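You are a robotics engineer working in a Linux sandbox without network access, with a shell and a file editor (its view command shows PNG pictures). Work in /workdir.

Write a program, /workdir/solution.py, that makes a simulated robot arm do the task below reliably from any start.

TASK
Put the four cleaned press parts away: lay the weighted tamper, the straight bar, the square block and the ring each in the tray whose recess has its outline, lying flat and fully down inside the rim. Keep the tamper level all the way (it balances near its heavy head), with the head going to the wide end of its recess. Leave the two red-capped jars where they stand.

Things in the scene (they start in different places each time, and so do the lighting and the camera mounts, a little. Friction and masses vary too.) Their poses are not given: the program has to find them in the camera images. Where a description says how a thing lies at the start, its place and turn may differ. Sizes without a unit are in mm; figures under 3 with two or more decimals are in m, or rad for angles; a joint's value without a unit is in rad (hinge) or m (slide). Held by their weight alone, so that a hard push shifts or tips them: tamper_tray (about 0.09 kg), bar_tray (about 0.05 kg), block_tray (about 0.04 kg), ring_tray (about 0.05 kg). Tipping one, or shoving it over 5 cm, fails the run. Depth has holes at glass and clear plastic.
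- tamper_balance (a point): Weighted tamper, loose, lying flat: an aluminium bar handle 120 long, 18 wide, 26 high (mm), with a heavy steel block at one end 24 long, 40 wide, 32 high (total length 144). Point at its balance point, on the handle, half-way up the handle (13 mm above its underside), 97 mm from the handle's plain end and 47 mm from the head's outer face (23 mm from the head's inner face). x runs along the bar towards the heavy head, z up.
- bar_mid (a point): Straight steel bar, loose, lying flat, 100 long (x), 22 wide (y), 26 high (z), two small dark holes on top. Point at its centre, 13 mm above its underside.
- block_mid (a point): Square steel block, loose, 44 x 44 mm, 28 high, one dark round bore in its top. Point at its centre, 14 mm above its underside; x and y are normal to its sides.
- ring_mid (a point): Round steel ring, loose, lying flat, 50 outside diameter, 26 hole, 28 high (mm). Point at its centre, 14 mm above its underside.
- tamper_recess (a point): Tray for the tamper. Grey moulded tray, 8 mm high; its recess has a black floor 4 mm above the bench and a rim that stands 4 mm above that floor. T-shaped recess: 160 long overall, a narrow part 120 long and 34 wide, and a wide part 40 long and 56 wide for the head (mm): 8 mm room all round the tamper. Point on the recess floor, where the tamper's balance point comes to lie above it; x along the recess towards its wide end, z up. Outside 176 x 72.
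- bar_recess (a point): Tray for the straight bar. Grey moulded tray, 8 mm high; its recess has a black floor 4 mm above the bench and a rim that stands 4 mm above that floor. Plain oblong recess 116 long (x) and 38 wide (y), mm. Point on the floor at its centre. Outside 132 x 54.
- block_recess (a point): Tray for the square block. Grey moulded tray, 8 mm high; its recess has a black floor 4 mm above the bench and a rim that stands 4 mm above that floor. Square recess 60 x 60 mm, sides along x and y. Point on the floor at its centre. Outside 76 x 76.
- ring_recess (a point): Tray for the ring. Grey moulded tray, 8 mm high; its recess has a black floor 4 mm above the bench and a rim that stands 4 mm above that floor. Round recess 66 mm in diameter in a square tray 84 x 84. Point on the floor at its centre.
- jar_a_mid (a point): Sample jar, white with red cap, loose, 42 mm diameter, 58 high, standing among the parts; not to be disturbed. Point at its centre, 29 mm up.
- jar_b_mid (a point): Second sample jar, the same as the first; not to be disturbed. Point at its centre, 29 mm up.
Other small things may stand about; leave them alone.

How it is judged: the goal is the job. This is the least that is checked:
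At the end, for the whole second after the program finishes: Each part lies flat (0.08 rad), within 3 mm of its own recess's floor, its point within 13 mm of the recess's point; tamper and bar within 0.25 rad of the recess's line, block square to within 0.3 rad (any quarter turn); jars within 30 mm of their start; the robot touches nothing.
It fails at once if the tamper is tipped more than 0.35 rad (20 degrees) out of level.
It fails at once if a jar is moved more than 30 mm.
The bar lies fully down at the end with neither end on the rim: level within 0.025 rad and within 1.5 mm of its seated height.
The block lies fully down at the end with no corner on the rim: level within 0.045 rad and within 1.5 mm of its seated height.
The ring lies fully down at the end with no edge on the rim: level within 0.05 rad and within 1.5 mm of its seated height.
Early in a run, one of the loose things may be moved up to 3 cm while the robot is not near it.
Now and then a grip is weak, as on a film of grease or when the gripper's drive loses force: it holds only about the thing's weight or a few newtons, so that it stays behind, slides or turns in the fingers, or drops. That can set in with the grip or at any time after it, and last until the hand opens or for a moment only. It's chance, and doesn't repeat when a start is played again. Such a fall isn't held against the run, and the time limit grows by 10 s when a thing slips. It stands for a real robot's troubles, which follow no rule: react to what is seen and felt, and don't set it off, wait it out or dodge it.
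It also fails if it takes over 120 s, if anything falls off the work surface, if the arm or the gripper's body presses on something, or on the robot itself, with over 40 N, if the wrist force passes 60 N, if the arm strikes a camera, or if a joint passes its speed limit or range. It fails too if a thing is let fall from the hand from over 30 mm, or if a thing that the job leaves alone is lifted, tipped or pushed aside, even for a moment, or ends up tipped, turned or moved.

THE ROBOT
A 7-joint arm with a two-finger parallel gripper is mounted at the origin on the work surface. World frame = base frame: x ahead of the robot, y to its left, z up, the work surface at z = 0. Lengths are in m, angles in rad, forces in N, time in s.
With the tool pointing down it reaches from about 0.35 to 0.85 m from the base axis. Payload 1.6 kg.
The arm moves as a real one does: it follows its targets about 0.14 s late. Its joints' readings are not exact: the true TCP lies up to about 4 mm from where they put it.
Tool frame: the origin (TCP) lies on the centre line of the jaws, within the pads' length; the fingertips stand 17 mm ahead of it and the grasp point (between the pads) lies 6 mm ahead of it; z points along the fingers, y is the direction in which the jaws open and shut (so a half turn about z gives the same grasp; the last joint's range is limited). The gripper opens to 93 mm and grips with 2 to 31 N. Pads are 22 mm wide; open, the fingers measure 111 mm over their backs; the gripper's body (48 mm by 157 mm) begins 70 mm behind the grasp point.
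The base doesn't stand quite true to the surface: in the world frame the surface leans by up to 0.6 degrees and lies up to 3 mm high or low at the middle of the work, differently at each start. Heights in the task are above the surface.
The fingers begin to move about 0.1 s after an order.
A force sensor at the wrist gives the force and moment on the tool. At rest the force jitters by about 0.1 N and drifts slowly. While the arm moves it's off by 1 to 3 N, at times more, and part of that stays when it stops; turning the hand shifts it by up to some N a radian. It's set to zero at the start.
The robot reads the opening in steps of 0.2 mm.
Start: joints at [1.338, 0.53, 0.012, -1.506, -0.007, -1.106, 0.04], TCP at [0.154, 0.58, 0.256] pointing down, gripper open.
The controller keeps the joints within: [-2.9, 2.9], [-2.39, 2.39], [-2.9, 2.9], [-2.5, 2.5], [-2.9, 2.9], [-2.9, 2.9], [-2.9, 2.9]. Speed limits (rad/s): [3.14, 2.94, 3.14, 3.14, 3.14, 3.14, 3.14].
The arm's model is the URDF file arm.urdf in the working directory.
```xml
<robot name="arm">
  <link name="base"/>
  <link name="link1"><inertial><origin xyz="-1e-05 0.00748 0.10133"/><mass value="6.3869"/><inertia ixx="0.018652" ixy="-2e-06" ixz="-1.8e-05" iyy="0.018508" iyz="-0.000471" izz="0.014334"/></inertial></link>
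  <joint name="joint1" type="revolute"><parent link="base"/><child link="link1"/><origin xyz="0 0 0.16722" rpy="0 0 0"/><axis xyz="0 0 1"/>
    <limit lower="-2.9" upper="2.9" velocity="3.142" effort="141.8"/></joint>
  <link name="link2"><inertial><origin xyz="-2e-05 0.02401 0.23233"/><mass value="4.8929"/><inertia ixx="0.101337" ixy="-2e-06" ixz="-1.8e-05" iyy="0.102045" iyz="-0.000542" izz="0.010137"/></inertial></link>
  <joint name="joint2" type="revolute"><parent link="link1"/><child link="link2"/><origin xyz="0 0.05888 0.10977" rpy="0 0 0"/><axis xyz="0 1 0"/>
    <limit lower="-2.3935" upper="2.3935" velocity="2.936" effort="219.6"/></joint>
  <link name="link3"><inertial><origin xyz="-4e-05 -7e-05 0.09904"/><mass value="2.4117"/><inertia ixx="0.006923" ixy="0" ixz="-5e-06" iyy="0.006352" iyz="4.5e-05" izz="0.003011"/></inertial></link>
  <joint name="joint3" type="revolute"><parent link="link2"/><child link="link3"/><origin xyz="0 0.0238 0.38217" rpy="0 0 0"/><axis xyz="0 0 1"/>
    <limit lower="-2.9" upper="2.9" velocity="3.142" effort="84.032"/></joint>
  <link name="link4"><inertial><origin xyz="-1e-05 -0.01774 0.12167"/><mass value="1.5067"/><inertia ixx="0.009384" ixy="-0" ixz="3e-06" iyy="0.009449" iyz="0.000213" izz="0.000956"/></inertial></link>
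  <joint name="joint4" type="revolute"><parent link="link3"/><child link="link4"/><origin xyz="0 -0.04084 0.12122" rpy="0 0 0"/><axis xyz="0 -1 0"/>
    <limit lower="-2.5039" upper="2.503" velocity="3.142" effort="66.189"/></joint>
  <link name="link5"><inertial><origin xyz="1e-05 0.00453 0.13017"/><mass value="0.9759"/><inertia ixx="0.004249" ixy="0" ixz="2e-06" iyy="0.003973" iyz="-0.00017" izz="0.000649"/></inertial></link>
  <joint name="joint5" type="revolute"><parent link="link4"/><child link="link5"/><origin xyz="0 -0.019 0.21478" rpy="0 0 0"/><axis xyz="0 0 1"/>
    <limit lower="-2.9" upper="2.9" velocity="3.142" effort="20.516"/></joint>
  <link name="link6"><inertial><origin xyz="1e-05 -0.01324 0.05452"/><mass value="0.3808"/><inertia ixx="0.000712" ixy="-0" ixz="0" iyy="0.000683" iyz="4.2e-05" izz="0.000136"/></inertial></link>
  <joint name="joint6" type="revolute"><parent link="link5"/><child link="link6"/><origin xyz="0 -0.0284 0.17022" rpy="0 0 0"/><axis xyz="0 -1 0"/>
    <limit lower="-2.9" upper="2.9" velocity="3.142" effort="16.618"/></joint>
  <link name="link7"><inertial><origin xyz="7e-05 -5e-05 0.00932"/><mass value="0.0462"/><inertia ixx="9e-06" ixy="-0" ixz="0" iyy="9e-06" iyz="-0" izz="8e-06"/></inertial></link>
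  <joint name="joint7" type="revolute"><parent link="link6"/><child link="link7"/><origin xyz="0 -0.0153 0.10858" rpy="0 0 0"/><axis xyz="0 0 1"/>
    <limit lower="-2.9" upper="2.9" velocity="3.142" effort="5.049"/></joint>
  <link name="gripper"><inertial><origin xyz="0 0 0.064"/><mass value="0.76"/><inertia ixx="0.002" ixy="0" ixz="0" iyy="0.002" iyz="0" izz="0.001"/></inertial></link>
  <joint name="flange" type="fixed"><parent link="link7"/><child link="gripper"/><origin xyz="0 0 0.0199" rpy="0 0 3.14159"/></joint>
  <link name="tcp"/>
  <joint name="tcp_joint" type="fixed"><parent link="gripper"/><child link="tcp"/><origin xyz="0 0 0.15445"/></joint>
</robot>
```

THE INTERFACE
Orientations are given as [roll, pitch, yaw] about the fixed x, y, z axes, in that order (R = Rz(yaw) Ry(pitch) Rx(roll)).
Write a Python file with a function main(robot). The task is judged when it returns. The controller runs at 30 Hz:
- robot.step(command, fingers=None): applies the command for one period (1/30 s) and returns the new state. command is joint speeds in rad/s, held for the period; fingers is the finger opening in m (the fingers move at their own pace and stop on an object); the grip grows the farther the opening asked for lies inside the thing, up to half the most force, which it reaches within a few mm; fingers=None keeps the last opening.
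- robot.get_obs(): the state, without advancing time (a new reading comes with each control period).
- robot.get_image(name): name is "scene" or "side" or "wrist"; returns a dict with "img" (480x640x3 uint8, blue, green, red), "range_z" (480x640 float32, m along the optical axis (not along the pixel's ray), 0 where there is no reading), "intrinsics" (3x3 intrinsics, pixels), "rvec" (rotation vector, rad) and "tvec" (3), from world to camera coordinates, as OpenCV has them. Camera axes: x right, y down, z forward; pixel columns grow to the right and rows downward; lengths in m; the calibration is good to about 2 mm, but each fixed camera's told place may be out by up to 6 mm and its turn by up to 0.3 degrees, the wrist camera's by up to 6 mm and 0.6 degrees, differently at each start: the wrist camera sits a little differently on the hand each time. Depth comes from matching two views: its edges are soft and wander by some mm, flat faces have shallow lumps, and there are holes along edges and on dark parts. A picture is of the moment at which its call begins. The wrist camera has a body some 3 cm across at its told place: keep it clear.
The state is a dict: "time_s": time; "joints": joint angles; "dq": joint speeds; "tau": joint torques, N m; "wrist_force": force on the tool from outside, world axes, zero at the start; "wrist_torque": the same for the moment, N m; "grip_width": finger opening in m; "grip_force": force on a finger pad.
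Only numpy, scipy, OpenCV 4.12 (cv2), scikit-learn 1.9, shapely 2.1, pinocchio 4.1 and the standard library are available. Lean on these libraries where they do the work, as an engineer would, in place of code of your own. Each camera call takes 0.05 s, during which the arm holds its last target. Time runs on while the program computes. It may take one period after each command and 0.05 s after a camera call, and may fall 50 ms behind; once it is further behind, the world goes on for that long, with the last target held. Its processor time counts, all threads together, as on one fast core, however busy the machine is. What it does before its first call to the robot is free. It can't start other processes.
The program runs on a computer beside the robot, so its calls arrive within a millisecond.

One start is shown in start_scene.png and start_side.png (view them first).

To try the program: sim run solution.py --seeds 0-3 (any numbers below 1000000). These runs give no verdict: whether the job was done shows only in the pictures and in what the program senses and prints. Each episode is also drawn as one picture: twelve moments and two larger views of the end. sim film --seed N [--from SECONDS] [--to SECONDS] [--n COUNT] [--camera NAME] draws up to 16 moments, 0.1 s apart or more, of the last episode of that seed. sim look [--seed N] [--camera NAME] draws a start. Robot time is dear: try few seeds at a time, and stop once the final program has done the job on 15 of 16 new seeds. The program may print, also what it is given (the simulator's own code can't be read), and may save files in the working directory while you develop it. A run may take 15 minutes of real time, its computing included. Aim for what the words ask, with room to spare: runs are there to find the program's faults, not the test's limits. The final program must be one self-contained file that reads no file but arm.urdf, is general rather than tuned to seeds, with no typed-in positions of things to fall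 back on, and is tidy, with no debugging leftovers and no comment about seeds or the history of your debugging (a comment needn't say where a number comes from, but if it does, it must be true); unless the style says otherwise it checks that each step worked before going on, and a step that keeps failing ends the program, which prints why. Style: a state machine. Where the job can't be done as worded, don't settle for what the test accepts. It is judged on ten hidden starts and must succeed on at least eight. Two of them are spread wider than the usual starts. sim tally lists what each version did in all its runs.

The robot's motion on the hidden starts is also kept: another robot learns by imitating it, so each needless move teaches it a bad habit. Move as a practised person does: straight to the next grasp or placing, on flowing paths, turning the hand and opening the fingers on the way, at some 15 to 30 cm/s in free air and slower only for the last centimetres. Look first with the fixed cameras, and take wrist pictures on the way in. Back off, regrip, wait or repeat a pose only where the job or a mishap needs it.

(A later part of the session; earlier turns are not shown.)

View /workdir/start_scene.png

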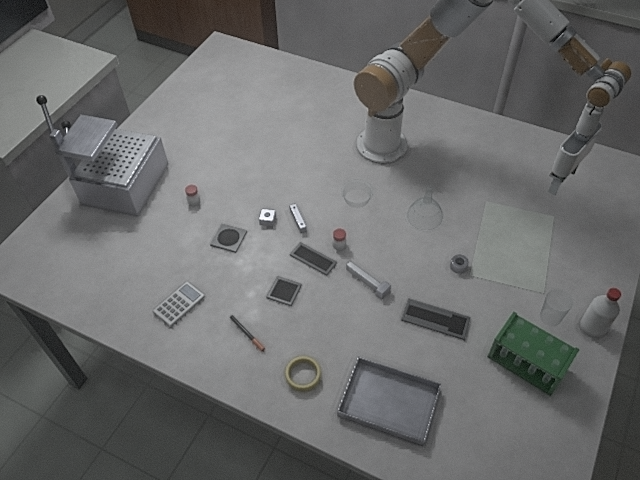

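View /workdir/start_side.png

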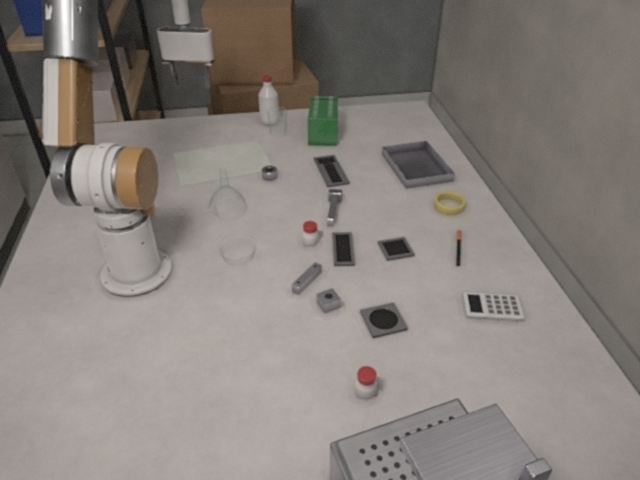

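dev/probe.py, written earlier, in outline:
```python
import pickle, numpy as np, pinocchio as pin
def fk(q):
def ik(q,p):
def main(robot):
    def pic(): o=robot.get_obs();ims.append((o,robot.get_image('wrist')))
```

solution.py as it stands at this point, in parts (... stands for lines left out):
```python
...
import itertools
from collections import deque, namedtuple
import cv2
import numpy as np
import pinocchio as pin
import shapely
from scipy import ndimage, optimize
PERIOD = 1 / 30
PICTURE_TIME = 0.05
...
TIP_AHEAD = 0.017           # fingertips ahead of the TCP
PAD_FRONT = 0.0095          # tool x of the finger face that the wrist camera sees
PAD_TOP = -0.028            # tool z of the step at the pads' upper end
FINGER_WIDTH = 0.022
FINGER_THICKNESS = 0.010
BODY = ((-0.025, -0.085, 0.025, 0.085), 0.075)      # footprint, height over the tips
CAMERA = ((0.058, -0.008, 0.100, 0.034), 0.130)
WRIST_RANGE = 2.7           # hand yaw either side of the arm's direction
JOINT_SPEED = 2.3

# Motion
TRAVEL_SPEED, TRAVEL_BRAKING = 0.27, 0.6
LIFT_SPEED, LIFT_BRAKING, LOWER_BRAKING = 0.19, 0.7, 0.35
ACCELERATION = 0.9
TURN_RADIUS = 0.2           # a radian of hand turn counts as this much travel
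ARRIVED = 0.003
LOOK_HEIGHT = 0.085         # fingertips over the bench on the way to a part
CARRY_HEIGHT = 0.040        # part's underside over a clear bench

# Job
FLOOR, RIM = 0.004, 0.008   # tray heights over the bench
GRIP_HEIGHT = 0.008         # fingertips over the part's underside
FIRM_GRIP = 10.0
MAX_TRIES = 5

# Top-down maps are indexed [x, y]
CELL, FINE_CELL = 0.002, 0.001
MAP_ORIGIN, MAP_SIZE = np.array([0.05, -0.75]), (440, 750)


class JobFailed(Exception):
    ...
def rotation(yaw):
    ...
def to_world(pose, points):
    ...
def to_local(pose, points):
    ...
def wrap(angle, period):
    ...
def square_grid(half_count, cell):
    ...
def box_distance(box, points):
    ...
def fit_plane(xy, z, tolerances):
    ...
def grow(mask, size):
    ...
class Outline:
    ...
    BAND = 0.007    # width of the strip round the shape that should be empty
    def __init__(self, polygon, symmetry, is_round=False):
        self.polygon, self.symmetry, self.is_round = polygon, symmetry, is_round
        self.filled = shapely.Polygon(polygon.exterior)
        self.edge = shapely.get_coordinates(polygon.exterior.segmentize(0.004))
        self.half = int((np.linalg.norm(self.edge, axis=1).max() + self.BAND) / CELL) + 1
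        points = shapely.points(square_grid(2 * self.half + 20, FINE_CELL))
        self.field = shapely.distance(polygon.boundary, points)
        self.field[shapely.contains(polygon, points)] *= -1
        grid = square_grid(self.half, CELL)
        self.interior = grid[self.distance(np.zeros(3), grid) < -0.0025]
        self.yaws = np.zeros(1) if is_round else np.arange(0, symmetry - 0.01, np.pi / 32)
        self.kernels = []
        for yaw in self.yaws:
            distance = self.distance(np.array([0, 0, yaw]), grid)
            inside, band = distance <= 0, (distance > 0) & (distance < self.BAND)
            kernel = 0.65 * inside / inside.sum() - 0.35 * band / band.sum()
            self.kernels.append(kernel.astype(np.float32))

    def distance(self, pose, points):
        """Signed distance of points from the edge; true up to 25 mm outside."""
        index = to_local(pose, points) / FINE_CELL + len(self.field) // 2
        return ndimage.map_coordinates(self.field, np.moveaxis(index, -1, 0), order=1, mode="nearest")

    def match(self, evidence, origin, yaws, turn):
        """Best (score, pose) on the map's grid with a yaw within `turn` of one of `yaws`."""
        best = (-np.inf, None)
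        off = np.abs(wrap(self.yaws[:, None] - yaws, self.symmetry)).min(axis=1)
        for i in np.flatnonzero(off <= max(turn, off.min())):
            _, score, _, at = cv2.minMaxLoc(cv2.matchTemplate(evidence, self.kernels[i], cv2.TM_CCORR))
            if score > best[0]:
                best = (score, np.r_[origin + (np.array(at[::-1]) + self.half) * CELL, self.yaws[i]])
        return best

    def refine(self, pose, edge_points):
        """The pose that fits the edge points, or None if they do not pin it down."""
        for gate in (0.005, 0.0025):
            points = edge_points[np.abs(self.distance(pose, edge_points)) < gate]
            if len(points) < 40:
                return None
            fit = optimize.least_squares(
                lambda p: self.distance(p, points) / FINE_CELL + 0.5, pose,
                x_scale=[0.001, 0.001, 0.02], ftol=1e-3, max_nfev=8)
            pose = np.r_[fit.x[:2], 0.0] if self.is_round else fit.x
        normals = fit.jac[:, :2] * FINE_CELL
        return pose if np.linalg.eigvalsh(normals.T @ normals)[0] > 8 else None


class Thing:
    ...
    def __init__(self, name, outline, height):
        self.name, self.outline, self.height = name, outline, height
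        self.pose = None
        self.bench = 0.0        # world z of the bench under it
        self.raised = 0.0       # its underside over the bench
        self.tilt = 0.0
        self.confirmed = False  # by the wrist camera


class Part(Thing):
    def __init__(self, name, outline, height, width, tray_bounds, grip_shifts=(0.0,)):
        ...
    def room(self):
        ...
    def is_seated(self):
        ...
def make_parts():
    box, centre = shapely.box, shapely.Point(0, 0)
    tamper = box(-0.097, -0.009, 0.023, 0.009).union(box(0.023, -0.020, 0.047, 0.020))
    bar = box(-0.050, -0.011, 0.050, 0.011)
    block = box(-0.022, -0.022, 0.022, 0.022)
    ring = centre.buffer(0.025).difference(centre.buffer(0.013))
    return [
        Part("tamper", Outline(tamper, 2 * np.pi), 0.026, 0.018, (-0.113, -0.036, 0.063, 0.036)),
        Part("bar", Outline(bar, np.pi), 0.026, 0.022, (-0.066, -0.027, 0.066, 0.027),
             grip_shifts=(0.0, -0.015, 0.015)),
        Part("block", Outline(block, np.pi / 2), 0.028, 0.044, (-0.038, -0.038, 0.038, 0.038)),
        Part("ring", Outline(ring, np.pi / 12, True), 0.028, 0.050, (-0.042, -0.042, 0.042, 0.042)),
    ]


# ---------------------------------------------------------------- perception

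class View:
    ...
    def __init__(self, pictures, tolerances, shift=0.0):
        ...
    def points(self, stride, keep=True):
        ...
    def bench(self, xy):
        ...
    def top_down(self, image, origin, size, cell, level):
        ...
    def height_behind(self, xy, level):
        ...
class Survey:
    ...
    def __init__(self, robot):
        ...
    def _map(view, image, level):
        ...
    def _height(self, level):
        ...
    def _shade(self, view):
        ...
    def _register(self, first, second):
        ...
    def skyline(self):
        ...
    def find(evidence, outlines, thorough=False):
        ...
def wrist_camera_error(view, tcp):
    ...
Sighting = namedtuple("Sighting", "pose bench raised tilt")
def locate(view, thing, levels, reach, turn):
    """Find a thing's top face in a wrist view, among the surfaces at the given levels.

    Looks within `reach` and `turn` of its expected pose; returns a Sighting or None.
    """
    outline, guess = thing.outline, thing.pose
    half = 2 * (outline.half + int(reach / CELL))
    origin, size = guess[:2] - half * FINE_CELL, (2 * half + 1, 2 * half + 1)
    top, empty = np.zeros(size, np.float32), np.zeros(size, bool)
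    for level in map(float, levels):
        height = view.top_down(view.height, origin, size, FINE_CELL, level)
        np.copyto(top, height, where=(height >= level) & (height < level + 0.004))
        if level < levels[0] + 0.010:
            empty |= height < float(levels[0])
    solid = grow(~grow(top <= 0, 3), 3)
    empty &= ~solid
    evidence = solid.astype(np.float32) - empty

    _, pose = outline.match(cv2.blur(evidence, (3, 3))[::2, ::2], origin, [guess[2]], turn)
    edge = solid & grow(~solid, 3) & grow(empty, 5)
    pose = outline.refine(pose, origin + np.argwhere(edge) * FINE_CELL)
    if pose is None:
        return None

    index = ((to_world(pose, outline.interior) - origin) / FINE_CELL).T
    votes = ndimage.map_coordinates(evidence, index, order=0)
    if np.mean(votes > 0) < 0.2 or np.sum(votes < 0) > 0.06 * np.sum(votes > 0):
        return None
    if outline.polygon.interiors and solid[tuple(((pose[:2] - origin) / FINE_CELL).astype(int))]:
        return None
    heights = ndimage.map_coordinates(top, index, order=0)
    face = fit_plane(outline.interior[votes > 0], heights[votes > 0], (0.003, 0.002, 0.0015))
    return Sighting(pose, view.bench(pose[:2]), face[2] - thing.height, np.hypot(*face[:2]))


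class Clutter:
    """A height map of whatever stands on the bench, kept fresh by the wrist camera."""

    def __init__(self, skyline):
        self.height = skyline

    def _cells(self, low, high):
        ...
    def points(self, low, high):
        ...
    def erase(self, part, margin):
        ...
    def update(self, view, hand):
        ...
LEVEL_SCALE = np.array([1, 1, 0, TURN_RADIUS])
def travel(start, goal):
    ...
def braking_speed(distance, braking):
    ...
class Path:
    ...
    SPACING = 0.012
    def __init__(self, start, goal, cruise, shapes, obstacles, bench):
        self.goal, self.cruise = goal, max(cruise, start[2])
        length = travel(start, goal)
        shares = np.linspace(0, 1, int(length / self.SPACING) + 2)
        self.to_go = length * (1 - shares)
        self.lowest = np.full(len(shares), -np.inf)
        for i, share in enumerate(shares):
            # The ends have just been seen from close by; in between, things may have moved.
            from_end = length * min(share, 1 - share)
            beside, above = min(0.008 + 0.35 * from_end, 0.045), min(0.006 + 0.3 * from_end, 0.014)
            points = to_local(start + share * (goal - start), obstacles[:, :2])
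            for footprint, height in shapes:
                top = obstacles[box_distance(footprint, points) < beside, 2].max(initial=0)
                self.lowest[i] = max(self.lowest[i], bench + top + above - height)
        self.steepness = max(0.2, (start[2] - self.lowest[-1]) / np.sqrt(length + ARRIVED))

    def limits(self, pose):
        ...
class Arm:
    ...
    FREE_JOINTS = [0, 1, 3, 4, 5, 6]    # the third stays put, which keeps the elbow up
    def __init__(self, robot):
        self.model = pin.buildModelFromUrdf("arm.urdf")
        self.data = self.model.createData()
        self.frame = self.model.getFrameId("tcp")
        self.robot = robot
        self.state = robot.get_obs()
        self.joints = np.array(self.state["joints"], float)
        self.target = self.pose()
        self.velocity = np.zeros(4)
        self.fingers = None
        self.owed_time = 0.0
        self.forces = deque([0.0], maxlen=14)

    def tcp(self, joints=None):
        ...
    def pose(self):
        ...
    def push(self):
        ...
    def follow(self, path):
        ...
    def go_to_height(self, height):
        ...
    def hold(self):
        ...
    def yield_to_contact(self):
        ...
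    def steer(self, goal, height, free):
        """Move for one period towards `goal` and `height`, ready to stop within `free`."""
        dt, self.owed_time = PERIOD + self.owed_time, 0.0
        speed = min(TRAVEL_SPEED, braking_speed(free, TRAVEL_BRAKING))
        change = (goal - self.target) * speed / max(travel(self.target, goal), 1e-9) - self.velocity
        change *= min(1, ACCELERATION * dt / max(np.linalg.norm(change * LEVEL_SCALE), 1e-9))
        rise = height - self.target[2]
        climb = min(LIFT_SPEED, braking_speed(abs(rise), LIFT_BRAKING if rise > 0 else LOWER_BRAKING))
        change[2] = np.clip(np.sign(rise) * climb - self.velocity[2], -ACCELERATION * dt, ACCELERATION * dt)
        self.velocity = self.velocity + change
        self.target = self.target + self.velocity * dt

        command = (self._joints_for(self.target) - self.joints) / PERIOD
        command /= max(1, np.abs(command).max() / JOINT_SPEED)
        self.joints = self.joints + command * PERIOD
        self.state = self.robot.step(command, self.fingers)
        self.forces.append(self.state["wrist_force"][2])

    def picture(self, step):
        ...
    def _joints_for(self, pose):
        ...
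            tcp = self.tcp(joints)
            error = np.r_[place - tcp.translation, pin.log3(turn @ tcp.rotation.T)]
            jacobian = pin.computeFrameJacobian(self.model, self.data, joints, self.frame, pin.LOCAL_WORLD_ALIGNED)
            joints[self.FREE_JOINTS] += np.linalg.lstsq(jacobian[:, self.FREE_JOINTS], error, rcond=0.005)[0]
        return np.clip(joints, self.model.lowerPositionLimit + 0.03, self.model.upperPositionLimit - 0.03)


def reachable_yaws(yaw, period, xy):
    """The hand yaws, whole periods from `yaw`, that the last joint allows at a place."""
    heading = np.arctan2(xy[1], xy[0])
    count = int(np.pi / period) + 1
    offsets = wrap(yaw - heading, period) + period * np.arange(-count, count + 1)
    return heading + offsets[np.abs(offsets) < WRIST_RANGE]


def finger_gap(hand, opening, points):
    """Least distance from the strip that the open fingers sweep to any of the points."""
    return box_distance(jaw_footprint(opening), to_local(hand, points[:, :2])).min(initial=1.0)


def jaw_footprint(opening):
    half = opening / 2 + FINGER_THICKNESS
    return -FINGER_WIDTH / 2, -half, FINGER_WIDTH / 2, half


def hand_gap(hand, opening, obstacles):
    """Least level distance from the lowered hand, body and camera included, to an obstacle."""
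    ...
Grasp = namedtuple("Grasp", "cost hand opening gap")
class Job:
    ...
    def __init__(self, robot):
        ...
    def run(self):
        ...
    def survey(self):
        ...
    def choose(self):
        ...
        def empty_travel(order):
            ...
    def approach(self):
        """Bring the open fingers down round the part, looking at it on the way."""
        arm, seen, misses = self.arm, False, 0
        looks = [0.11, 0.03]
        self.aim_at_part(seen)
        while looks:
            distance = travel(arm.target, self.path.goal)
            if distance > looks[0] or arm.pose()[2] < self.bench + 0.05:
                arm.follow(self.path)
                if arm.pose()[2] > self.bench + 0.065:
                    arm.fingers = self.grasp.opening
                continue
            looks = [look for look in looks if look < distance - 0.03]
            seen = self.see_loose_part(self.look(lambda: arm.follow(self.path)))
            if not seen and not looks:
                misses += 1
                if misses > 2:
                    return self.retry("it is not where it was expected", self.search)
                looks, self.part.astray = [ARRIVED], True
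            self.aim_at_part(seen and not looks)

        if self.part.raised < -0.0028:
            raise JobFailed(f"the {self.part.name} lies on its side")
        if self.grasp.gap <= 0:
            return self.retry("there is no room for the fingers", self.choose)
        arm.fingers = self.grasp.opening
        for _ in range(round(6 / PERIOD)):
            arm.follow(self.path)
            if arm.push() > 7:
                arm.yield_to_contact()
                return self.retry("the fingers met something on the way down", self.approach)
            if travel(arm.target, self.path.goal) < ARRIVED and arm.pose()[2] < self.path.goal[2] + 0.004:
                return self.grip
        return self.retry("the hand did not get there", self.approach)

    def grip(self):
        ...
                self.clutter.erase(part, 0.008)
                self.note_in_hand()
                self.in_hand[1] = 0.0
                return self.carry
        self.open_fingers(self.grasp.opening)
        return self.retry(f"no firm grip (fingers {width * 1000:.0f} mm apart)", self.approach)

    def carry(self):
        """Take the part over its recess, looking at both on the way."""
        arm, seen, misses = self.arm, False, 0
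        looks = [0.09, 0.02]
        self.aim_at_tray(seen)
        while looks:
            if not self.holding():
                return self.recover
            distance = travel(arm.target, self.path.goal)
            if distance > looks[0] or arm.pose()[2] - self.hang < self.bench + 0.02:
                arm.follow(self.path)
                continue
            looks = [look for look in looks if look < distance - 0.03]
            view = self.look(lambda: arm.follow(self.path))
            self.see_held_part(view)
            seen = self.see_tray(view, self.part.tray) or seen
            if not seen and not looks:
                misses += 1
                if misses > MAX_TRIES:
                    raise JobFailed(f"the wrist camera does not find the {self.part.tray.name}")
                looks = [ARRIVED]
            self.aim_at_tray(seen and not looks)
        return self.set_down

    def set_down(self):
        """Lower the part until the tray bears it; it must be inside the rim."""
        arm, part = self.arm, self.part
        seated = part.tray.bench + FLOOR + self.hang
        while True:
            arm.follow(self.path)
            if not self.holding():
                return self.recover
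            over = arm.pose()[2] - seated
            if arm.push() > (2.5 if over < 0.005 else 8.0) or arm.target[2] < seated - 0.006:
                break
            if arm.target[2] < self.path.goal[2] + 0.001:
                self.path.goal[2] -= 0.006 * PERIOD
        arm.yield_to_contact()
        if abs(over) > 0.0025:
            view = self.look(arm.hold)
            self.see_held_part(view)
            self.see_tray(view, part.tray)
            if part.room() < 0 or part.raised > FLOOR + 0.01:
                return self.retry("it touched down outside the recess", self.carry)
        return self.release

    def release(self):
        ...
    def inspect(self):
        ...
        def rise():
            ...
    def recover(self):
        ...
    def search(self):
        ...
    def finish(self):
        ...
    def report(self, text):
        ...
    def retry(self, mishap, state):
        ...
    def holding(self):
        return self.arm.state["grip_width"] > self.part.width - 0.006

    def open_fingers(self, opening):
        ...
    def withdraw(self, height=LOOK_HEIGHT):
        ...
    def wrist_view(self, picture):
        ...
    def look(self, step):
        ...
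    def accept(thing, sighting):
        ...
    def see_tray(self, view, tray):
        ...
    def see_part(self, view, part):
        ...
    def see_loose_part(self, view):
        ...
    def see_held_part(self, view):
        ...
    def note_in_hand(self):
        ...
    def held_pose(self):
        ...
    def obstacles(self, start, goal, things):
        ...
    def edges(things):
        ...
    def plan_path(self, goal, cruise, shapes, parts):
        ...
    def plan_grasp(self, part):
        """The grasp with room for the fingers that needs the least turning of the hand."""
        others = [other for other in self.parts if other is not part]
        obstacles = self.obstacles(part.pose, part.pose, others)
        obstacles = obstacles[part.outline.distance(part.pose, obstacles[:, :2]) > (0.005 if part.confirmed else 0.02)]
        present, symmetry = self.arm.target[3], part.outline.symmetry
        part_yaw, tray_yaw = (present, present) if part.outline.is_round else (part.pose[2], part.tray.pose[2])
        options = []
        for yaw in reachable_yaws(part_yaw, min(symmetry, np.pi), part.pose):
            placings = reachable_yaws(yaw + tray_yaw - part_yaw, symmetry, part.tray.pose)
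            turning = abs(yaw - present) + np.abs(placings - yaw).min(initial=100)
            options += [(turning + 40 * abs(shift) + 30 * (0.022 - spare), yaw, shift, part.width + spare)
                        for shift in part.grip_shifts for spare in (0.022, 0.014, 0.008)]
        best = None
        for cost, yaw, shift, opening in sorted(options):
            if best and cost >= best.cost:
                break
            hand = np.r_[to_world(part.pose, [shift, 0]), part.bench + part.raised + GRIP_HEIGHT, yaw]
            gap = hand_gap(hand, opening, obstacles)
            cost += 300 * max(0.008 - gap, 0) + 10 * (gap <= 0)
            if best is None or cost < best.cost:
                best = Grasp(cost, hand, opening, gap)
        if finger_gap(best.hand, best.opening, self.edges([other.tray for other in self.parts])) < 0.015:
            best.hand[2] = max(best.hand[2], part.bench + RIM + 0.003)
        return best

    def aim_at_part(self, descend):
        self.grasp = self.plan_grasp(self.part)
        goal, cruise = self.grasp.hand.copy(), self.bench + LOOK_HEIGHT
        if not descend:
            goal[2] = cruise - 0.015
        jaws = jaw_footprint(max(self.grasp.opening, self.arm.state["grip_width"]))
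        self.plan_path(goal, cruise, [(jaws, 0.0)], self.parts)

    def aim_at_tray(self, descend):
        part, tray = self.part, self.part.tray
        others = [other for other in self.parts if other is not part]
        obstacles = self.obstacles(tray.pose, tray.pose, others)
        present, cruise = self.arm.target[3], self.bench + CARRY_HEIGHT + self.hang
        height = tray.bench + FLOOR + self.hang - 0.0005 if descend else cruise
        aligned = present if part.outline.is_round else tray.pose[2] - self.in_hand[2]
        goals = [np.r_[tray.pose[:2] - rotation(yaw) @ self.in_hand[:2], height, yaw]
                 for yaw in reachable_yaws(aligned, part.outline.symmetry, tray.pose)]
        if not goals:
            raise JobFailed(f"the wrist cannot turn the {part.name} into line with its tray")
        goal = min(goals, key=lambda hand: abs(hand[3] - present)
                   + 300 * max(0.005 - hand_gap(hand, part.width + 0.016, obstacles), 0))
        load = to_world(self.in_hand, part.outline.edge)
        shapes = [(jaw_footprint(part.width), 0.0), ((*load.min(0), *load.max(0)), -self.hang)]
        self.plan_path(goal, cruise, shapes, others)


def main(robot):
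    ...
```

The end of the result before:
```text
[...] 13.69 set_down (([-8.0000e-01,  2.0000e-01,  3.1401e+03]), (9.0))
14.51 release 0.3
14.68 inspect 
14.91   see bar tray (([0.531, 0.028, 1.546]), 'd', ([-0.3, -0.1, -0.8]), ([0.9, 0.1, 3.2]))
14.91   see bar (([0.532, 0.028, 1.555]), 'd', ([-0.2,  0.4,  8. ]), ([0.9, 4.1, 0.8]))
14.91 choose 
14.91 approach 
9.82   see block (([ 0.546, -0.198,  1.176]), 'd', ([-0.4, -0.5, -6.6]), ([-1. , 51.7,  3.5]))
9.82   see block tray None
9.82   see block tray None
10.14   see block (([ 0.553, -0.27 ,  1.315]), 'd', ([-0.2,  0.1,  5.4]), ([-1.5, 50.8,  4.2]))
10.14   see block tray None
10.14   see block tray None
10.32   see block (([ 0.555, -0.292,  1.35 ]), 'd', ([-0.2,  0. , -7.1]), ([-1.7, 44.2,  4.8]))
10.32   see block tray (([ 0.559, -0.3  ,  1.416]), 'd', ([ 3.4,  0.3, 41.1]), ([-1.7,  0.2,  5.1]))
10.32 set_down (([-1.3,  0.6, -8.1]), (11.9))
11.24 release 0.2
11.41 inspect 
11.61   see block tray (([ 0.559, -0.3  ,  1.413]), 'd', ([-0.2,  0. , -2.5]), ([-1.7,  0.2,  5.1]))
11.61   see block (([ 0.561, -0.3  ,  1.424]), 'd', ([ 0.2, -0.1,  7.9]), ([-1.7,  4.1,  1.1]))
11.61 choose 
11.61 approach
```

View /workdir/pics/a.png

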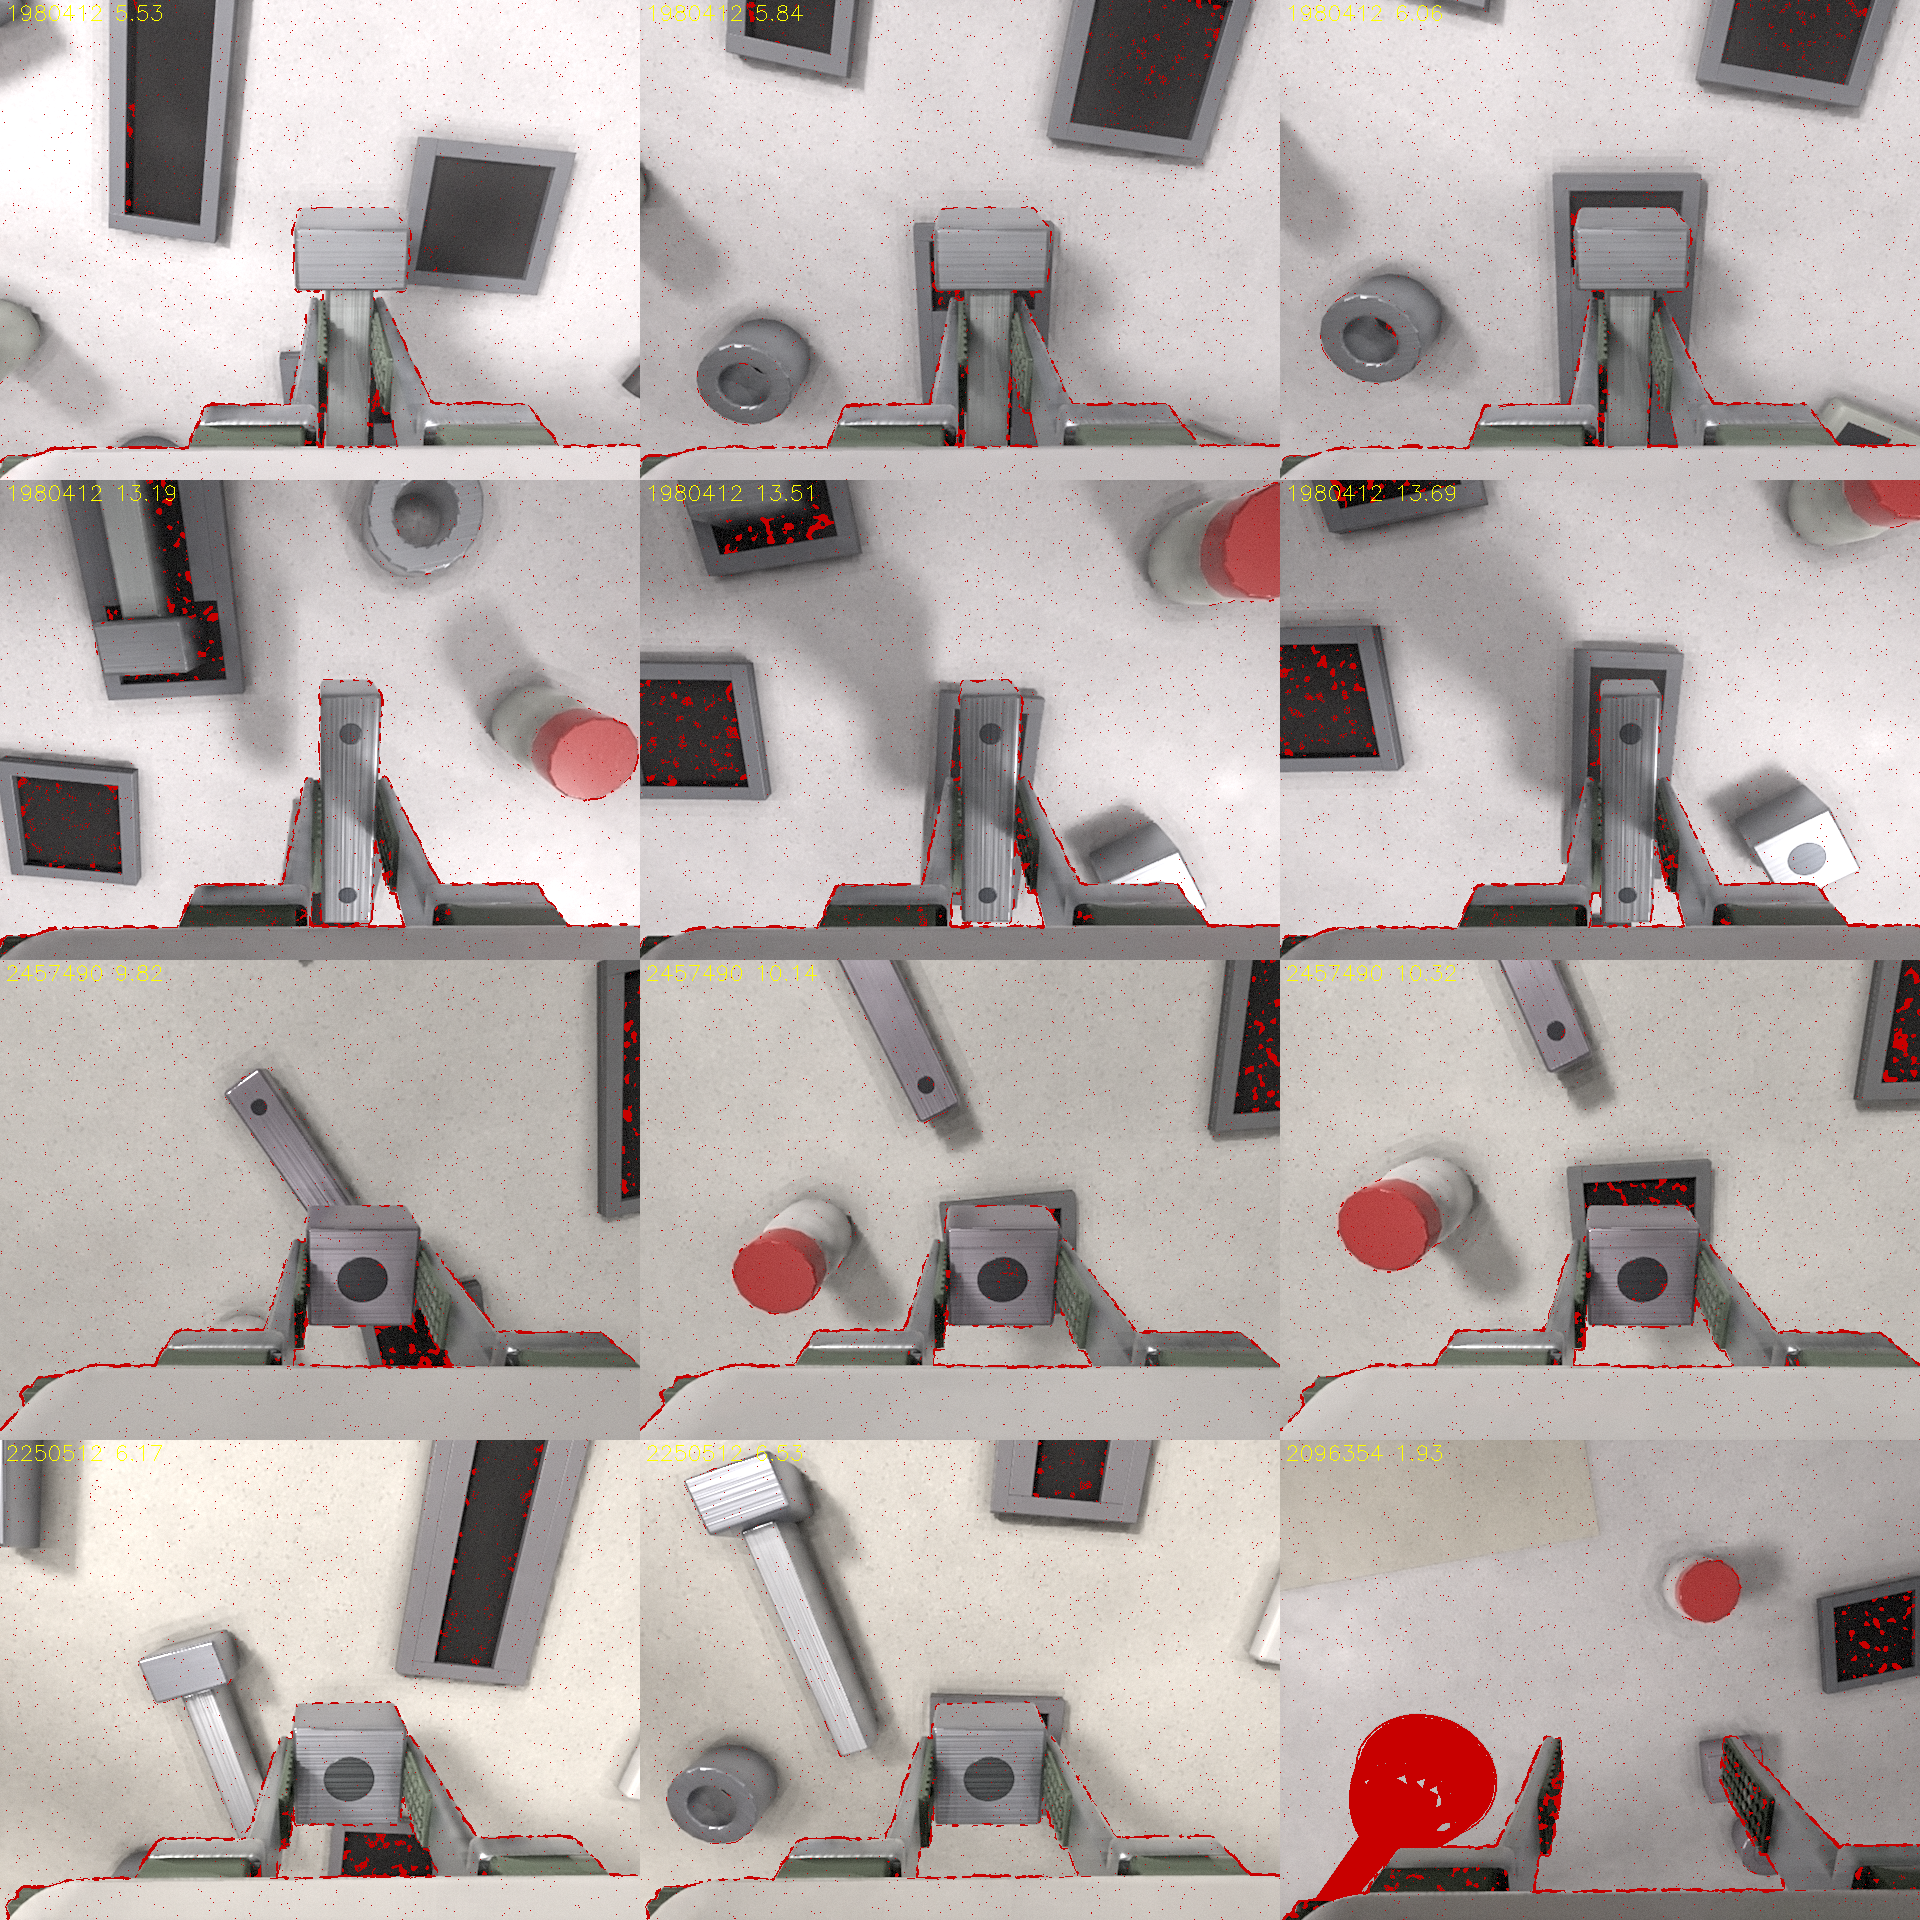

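```bash
cd /workdir; cat > dev/t3.py <<'E'
import os;os.environ['OPENBLAS_NUM_THREADS']='1'
import pickle,numpy as np,cv2,sys,glob,re,collections
sys.path[:0]=['.','dev'];import solution as S;from probe import fk
from scipy import ndimage
np.set_printoptions(precision=2,suppress=True,linewidth=170)
class R:
    def __init__(s,i):s.i=iter(i)
    def get_image(s,n):return next(s.i)[2]
parts=S.make_parts();TH={t.name:t for t in parts+[p.tray for p in parts]}
ls=S.optimize.least_squares;last=[0]
def spy(*a,**k):f=ls(*a,**k);last[0]=np.sqrt(np.mean(f.fun**2));return f
S.optimize.least_squares=spy
rms=collections.defaultdict(list);bad=collections.defaultdict(list);bal=collections.defaultdict(list);lost=0
for f in sorted(glob.glob('data/r_*.pkl'))[:12]:
    log,ims,ev=pickle.load(open(f,'rb'));sv=S.Survey(R(ims[1:6]));sk=sv.skyline();h=sv._height(.042)
    L,n=ndimage.label(h[130:330,130:620]>.038);print(f,[(sk[130:330,130:620][L==i].max().round(3),round(float(h[130:330,130:620][L==i].max()),3)) for i in range(1,n+1) if (L==i).sum()>5])
    for e in ev:
        m=re.match(r'([\d.]+)   see ([a-z ]+) \(array\((\[.*?\])\).*array\((\[.*?\])\)',e)
        if not m or eval(m[4])[1]>10:continue
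        n,o,im=min(ims[6:],key=lambda i:abs(i[1]['time_s']-float(m[1])));v=S.View([im],(.005,.002,.001));tr='tray' in m[2]
        for name,t in TH.items():
            if ('tray' in name)!=tr:continue
            t.pose=np.array(eval(m[3]));r=S.locate(v,t,[.006] if tr else np.arange(.019,.039,.003),.04,.1)
            if r:(rms[name] if name==m[2] else bad[name,'on',m[2]]).append(last[0])
            elif name==m[2]:lost+=1
    t=np.array([l[0]['time_s'] for l in log]);name=None
    for e in ev:
        w=e.split()
        if w[1]=='grip':name=w[2]
        if w[1]=='release':
            T=float(w[0]);W=lambda a,b:np.mean([np.r_[l[0]['wrist_force'],l[0]['wrist_torque']] for l in log if T+a<l[0]['time_s']<T+b],0)
            d=W(-.55,-.15)-W(.2,.45);M=fk(log[np.searchsorted(t,T)][0]['joints']).rotation;bal[name].append(-(d[3:]@M)[1]/(d[:3]@M)[2]*1e3)
print('lost',lost)
for k in rms:print(k,len(rms[k]),np.percentile(rms[k],[50,90,100]))
for k in bad:print(k,np.sort(bad[k]))
for k in bal:print(k,np.array(bal[k]),np.mean(bal[k]))
E
python3 dev/t3.py
```

```text
data/r_1894903.pkl [(np.float64(0.065), 0.057), (np.float64(0.065), 0.057)]
data/r_1980412.pkl [(np.float64(0.065), 0.055), (np.float64(0.065), 0.056)]
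data/r_2096354.pkl [(np.float64(0.065), 0.051), (np.float64(0.065), 0.057)]
data/r_2112373.pkl [(np.float64(0.065), 0.051), (np.float64(0.065), 0.057)]
data/r_2189725.pkl [(np.float64(0.065), 0.056), (np.float64(0.055), 0.054)]
data/r_2190541.pkl [(np.float64(0.065), 0.056), (np.float64(0.065), 0.054)]
data/r_2223229.pkl [(np.float64(0.065), 0.054), (np.float64(0.065), 0.056)]
data/r_2243339.pkl [(np.float64(0.055), 0.055), (np.float64(0.065), 0.056)]
data/r_2250512.pkl [(np.float64(0.065), 0.053), (np.float64(0.065), 0.053)]
data/r_2281777.pkl [(np.float64(0.065), 0.054), (np.float64(0.065), 0.055)]
data/r_2349400.pkl [(np.float64(0.055), 0.053), (np.float64(0.055), 0.052)]
data/r_2457490.pkl [(np.float64(0.065), 0.054), (np.float64(0.065), 0.057)]
lost 1
bar 37 [0.7  0.91 1.02]
bar tray 36 [0.53 0.62 0.75]
block 34 [0.62 0.78 0.86]
block tray 33 [0.51 0.58 0.66]
ring 37 [0.63 0.73 0.76]
ring tray 34 [0.59 0.7  0.8 ]
tamper 35 [0.68 0.87 0.91]
tamper tray 32 [0.52 0.61 0.63]
('block tray', 'on', 'ring tray') [0.6  0.65 0.65 0.66 0.76 1.17 1.27 1.28 1.3  1.4  1.43 1.47 1.48 1.48 1.51 1.52 1.55 1.55 1.57 1.61 1.69]
('bar', 'on', 'tamper') [0.87 0.97 1.08 1.09 1.11 1.16 1.17 1.19 1.21 1.33 1.33 1.34 1.38 1.38 1.39 1.4  1.44 1.45 1.49 1.55 1.56]
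('bar tray', 'on', 'tamper tray') [0.54 0.57 0.58 0.6  0.6 ]
('block tray', 'on', 'tamper tray') [0.65 0.7  0.7  1.   1.07 1.08 1.09 1.1  1.12 1.14 1.14 1.15 1.15 1.17 1.17 1.18 1.21 1.21 1.23 1.32 1.36 1.37 1.45]
('ring', 'on', 'tamper') [1.28]
('tamper', 'on', 'block') [0.65]
('bar', [ 0.18  1.2   1.76  1.15  2.56  3.35 -3.98  4.72  1.97 -0.42 -5.49  0.88] 0.6571433723382629
('block', [ 0.96  0.16 -0.01 -8.18  0.29  2.21 -0.63 -2.23 -0.25 -1.99 -0.11 -1.03] -0.9001073828537037
('ring', [ 2.41  2.7   2.85  4.15  1.8   2.9  -0.42  4.31  2.31  0.21  0.85  0.38] 2.037323334650288
('tamper', [ 1.25 -0.36  1.04  2.27  1.89  1.12  2.04  0.46  1.99 -0.92 -0.25 -1.04] 0.7903198053063839
```

```bash
cd /workdir; python3 - <<'E'
s=open('solution.py').read()
def rep(a,b):
    global s
    assert s.count(a)==1,a
    s=s.replace(a,b)
def between(a,b,new):
    global s
    i=s.index(a);j=s.index(b,i);s=s[:i]+new+s[j:]
rep("WRIST_RANGE = 2.7 ","WRIST_RANGE = 2.8 ")
rep("MAX_TRIES = 5","MAX_TRIES = 6")
rep("def reachable_yaws(yaw, period, xy):","def reachable_yaws(yaw, period, xy, reserve=0.0):")
rep("< WRIST_RANGE]","< WRIST_RANGE - reserve]")
rep('''        for yaw in reachable_yaws(part_yaw, min(symmetry, np.pi), part.pose):
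            placings = reachable_yaws(yaw + tray_yaw - part_yaw, symmetry, part.tray.pose)
''','''        reserve = 0.0 if part.confirmed else 0.14   # so that a closer look does not force a half turn
        for yaw in reachable_yaws(part_yaw, min(symmetry, np.pi), part.pose, reserve):
            placings = reachable_yaws(yaw + tray_yaw - part_yaw, symmetry, part.tray.pose, 0.14)
''')
rep("min(0.006 + 0.3 * from_end, 0.014)","min(0.006 + 0.3 * from_end, 0.017)")
# look-alike neighbours
rep("        self.edge = shapely","        self.ground = self.filled.buffer(0.006)\n        shapely.prepare(self.ground)\n        self.edge = shapely")
rep('''    def match(self''','''    def covers(self, pose, points):
        """The share of the points that lie on the shape or close beside it."""
        return shapely.contains_xy(self.ground, to_local(pose, points)).mean()

    def match(self''')
rep('''        return pose if np.linalg.eigvalsh(normals.T @ normals)[0] > 8 else None''','''        pinned = np.linalg.eigvalsh(normals.T @ normals)[0] > 8
        return pose if pinned and np.sqrt(np.mean(fit.fun ** 2)) < 1.25 else None''')
rep('''        self.confirmed = False  # by the wrist camera
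''','''        self.confirmed = False  # by the wrist camera
        self.lookalikes = []    # things that could be taken for it when partly hidden
''')
rep("    return [\n        Part(","    parts = [\n        Part(")
rep('''0.042, 0.042)),
    ]
''','''0.042, 0.042)),
    ]
    for part, other in itertools.permutations(parts, 2):
        part.lookalikes.append(other)
        part.tray.lookalikes.append(other.tray)
    return parts
''')
between("    heights = ndimage.map_coordinates(top","class Clutter",'''    seen = outline.interior[votes > 0]
    heights = ndimage.map_coordinates(top, index, order=0)[votes > 0]
    if np.median(heights) < thing.height + 0.012 and any(
            other.outline.covers(other.pose, to_world(pose, seen)) > 0.6 for other in thing.lookalikes):
        return None
    face = fit_plane(seen, heights, (0.003, 0.002, 0.0015))
    return Sighting(pose, view.bench(pose[:2]), face[2] - thing.height, np.hypot(*face[:2]))


''')
between("def finger_gap","def jaw_footprint",'''def finger_gap(hand, opening, points):
    """Least level distance from either open finger to any of the points."""
    finger = (0, opening / 2, *jaw_footprint(opening)[2:])
    return box_distance(finger, np.abs(to_local(hand, points[:, :2]))).min(initial=1.0)


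''')
between("    def carry(self):","    def set_down",'''    def carry(self):
        """Take the part over its recess, looking at both on the way."""
        arm, tray, misses = self.arm, self.part.tray, 0
        looks = [0.09, 0.015]
        self.aim_at_tray(False)
        while looks:
            if not self.holding():
                return self.recover
            distance = travel(arm.target, self.path.goal)
            if distance > looks[0] or arm.pose()[2] - self.hang < self.bench + 0.02:
                arm.follow(self.path)
                continue
            looks = [look for look in looks if look < distance - 0.03]
            view = self.look(lambda: arm.follow(self.path))
            self.see_held_part(view)
            if not (self.see_tray(view, tray) or looks or misses and tray.confirmed):
                misses += 1
                if misses > MAX_TRIES:
                    raise JobFailed(f"the wrist camera does not find the {tray.name}")
                looks = [ARRIVED]
            # The part itself may hide the tray; moving on a little uncovers it.
            self.aim_at_tray(not looks, 0.015 * max(misses - 1, 0) if looks else 0.0)
        return self.set_down

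''')
rep("def aim_at_tray(self, descend):","def aim_at_tray(self, descend, stand_back=0.0):")
rep("rotation(yaw) @ self.in_hand[:2], height","rotation(yaw) @ (self.in_hand[:2] + [stand_back, 0]), height")
rep('''            if part.room() < 0 or part.raised > FLOOR + 0.01:
''','''            low_end = part.raised - part.tilt * np.abs(part.outline.edge).max()
            if part.room() < 0 or low_end > FLOOR + 0.008:
''')
rep('''        return self.arm.state["grip_width"] > self.part.width - 0.006
''','''        """False once the pads feel nothing and have closed in, or go on feeling nothing."""
        closed_in = self.arm.state["grip_width"] < self.part.width - 0.005
        return self.arm.idle_pads < (1 if closed_in else 6)
''')
rep('''maxlen=14)
''','''maxlen=14)
        self.idle_pads = 0      # periods since the pads last felt anything
''')
rep('''["wrist_force"][2])
''','''["wrist_force"][2])
        self.idle_pads = 0 if self.state["grip_force"] > 0.2 else self.idle_pads + 1
''')
rep('''        arm, seen, misses = self.arm, False, 0
        looks = [0.11, 0.03]
        self.aim_at_part(seen)''','''        arm, misses = self.arm, 0
        looks = [0.11, 0.03]
        self.aim_at_part(False)''')
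open('solution.py','w').write(s)
E
python3 dev/t1.py | grep -v '^   [0-9]' | head -8
cat > dev/inject.py <<'E'

# Fault injection for testing the recovery states only.
_carry=Job.carry;_aim=Job.aim_at_tray;_recover=Job.recover;_survey=Job.survey;_steer=Arm.steer;_st={'n':0,'hit':set(),'drop':None}
def survey(self):
    r=_survey(self);b,g=self.parts[2:];b.pose,g.pose=g.pose,b.pose;self.parts[2].tray.pose[1]+=.022;return r
def carry(self):
    k=sum(p.done for p in self.parts)
    if k<3 and k not in _st['hit']:_st['hit'].add(k);_st['drop']=(self,(.10,.05,.02)[k])
    return _carry(self)
def steer(self,*a):
    if _st['drop']:
        j,d=_st['drop']
        if travel(self.target,j.path.goal)<d+.02:self.fingers=j.part.width+.003;_st['drop']=None;_st['n']=5;_st['w']=j.part.width-.016
    elif _st['n']:
        _st['n']-=1
        if not _st['n']:self.fingers=_st['w']
    _steer(self,*a)
def recover(self):
    r=_recover(self)
    if 's' not in _st['hit']:_st['hit'].add('s');self.part.pose[1]-=.25*np.sign(self.part.pose[1])
    return r
def aim(self,descend,*a):
    _aim(self,descend,*a)
    if descend and sum(p.done for p in self.parts)==3 and 3 not in _st['hit']:_st['hit'].add(3);self.path.goal[0]+=.012
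Job.carry=carry;Job.aim_at_tray=aim;Job.recover=recover;Job.survey=survey;Arm.steer=steer
E
cat solution.py dev/inject.py dev/tail.py > dev/inj.py; sim run dev/inj.py --seeds 20-23
```

```text
    [0.667 0.642 0.606 0.387] swap 0.27 0.54 clutter [0.073 0.121 0.187 0.081]
    [0.88  0.881 0.821 0.839] swap 0.71 0.72 clutter [0.285 0.4   0.33  0.319]
0 [0.154 0.264 0.057]
    [0.58  0.655 0.664 0.52 ] swap 0.44 0.66 clutter [0.    0.    0.066 0.   ]
    [0.869 0.843 0.853 0.884] swap 0.73 0.75 clutter [0.329 0.446 0.304 0.293]
1 [0.102 0.284 0.052]
    [0.677 0.62  0.698 0.465] swap 0.5 0.65 clutter [0. 0. 0. 0.]
    [0.826 0.851 0.835 0.885] swap 0.72 0.74 clutter [0.114 0.198 0.28  0.102]
seed 20: stopped at 31.32 s: the program stopped with an error, or used up its computing time (31.32 s, 0.12 s of it while the program computed)
  peaks (forces smoothed over 0.04 s; joint_speed as a share of its limit): {'wrist_N': 14.39, 'joint_speed': 0.36}
  printed:
    Traceback (most recent call last):
      File "/workdir/dev/inj.py", line 1060, in main
        _pk.dump((r.log,r.ims,ev),open('data/r_%s.pkl'%k,'wb'));open('data/r_%s.txt'%k,'w').write('\n'.join(ev).replace('array','').replace('np.float64','')+'\n')
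        ~~~~~~~~^^^^^^^^^^^^^^^^^^^^^^^^^^^^^^^^^^^^^^^^^^^^^^^
    OSError: [Errno 27] File too large
      4.3 s  tamper: it slipped from the fingers
      6.0 s  tamper: it is not where it was expected
     11.8 s  tamper seated, 6.3 mm from the nearest wall
     15.9 s  bar: it slipped from the fingers
     18.6 s  bar seated, 7.2 mm from the nearest wall
     21.6 s  ring: it slipped from the fingers
     24.6 s  ring seated, 7.3 mm from the nearest wall
     29.1 s  block: it touched down outside the recess
     30.8 s  block seated, 7.3 mm from the nearest wall
     31.3 s  all four parts lie in their trays
    rec 2122044
seed 21: stopped at 34.37 s: the program stopped with an error, or used up its computing time (34.37 s)
  peaks (forces smoothed over 0.04 s; joint_speed as a share of its limit): {'wrist_N': 12.95, 'joint_speed': 0.48}
  printed:
    Traceback (most recent call last):
      File "/workdir/dev/inj.py", line 1060, in main
        _pk.dump((r.log,r.ims,ev),open('data/r_%s.pkl'%k,'wb'));open('data/r_%s.txt'%k,'w').write('\n'.join(ev).replace('array','').replace('np.float64','')+'\n')
        ~~~~~~~~^^^^^^^^^^^^^^^^^^^^^^^^^^^^^^^^^^^^^^^^^^^^^^^
    OSError: [Errno 27] File too large
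      4.2 s  bar: it slipped from the fingers
      5.3 s  bar: it is not where it was expected
     10.8 s  bar seated, 7.6 mm from the nearest wall
     15.7 s  block: it slipped from the fingers
     15.8 s  block: there is no room for the fingers
     19.9 s  ring seated, 6.7 mm from the nearest wall
     24.4 s  tamper: it slipped from the fingers
     27.8 s  tamper seated, 5.3 mm from the nearest wall
     32.2 s  block: it touched down outside the recess
     33.8 s  block seated, 7.3 mm from the nearest wall
     34.4 s  all four parts lie in their trays
    rec 1921016
seed 22: stopped at 34.13 s: the program stopped with an error, or used up its computing time (34.13 s, 0.06 s of it while the program computed)
  peaks (forces smoothed over 0.04 s; joint_speed as a share of its limit): {'wrist_N': 33.72, 'joint_speed': 0.39}
  printed:
    Traceback (most recent call last):
      File "/workdir/dev/inj.py", line 1060, in main
        _pk.dump((r.log,r.ims,ev),open('data/r_%s.pkl'%k,'wb'));open('data/r_%s.txt'%k,'w').write('\n'.join(ev).replace('array','').replace('np.float64','')+'\n')
        ~~~~~~~~^^^^^^^^^^^^^^^^^^^^^^^^^^^^^^^^^^^^^^^^^^^^^^^
    OSError: [Errno 27] File too large
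      4.8 s  block: it slipped from the fingers
      5.9 s  block: it is not where it was expected
     10.2 s  block: it slipped from the fingers
     13.6 s  block seated, 6.6 mm from the nearest wall
     17.5 s  bar: it slipped from the fingers
     20.0 s  bar seated, 7.1 mm from the nearest wall
     24.2 s  tamper: it slipped from the fingers
     25.4 s  tamper: the fingers met something on the way down
     25.8 s  tamper: there is no room for the fingers
     32.2 s  ring seated, 6.9 mm from the nearest wall
     33.6 s  tamper: there is no room for the fingers
     33.7 s  tamper: there is no room for the fingers
     33.7 s  tamper: there is no room for the fingers
     33.7 s  stopped: the tamper keeps failing: it slipped from the fingers; the fingers met something on the way down; there is no room for the fingers; there is no room for the fingers; there is no room for the fingers; there is no room for the fingers
    rec 2311602
seed 23: ran (19.1 s, 0.05 s of it while the program computed)
  peaks (forces smoothed over 0.04 s; joint_speed as a share of its limit): {'wrist_N': 6.55, 'joint_speed': 0.43}
  printed:
      4.0 s  block: it slipped from the fingers
      8.4 s  block: no firm grip (fingers 38 mm apart)
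     10.8 s  block: no firm grip (fingers 38 mm apart)
     12.9 s  block: no firm grip (fingers 38 mm apart)
     15.0 s  block: no firm grip (fingers 38 mm apart)
     17.1 s  block: no firm grip (fingers 38 mm apart)
     17.1 s  stopped: the block keeps failing: it slipped from the fingers; no firm grip (fingers 38 mm apart); no firm grip (fingers 38 mm apart); no firm grip (fingers 38 mm apart); no firm grip (fingers 38 mm apart); no firm grip (fingers 38 mm apart)
    rec 2271104
seed 20 drawn, picture: /workdir/pics/film_29_20.png
seed 21 drawn, picture: /workdir/pics/film_29_21.png
seed 22 drawn, picture: /workdir/pics/film_29_22.png
seed 23 drawn, picture: /workdir/pics/film_29_23.png
4 run
Traceback (most recent call last):
  File "/workdir/dev/t1.py", line 28, in <module>
    r=S.locate(v,th,g,[.006] if 'tray' in th.name else np.arange(.019,.039,.003),turn=.8 if 'tray' in th.name else 4)
  File "/workdir/solution.py", line 383, in locate
    half = 2 * (outline.half + int(reach / CELL))
                               ~~~^^^^^^^^^^^^^^
TypeError: only length-1 arrays can be converted to Python scalars
```

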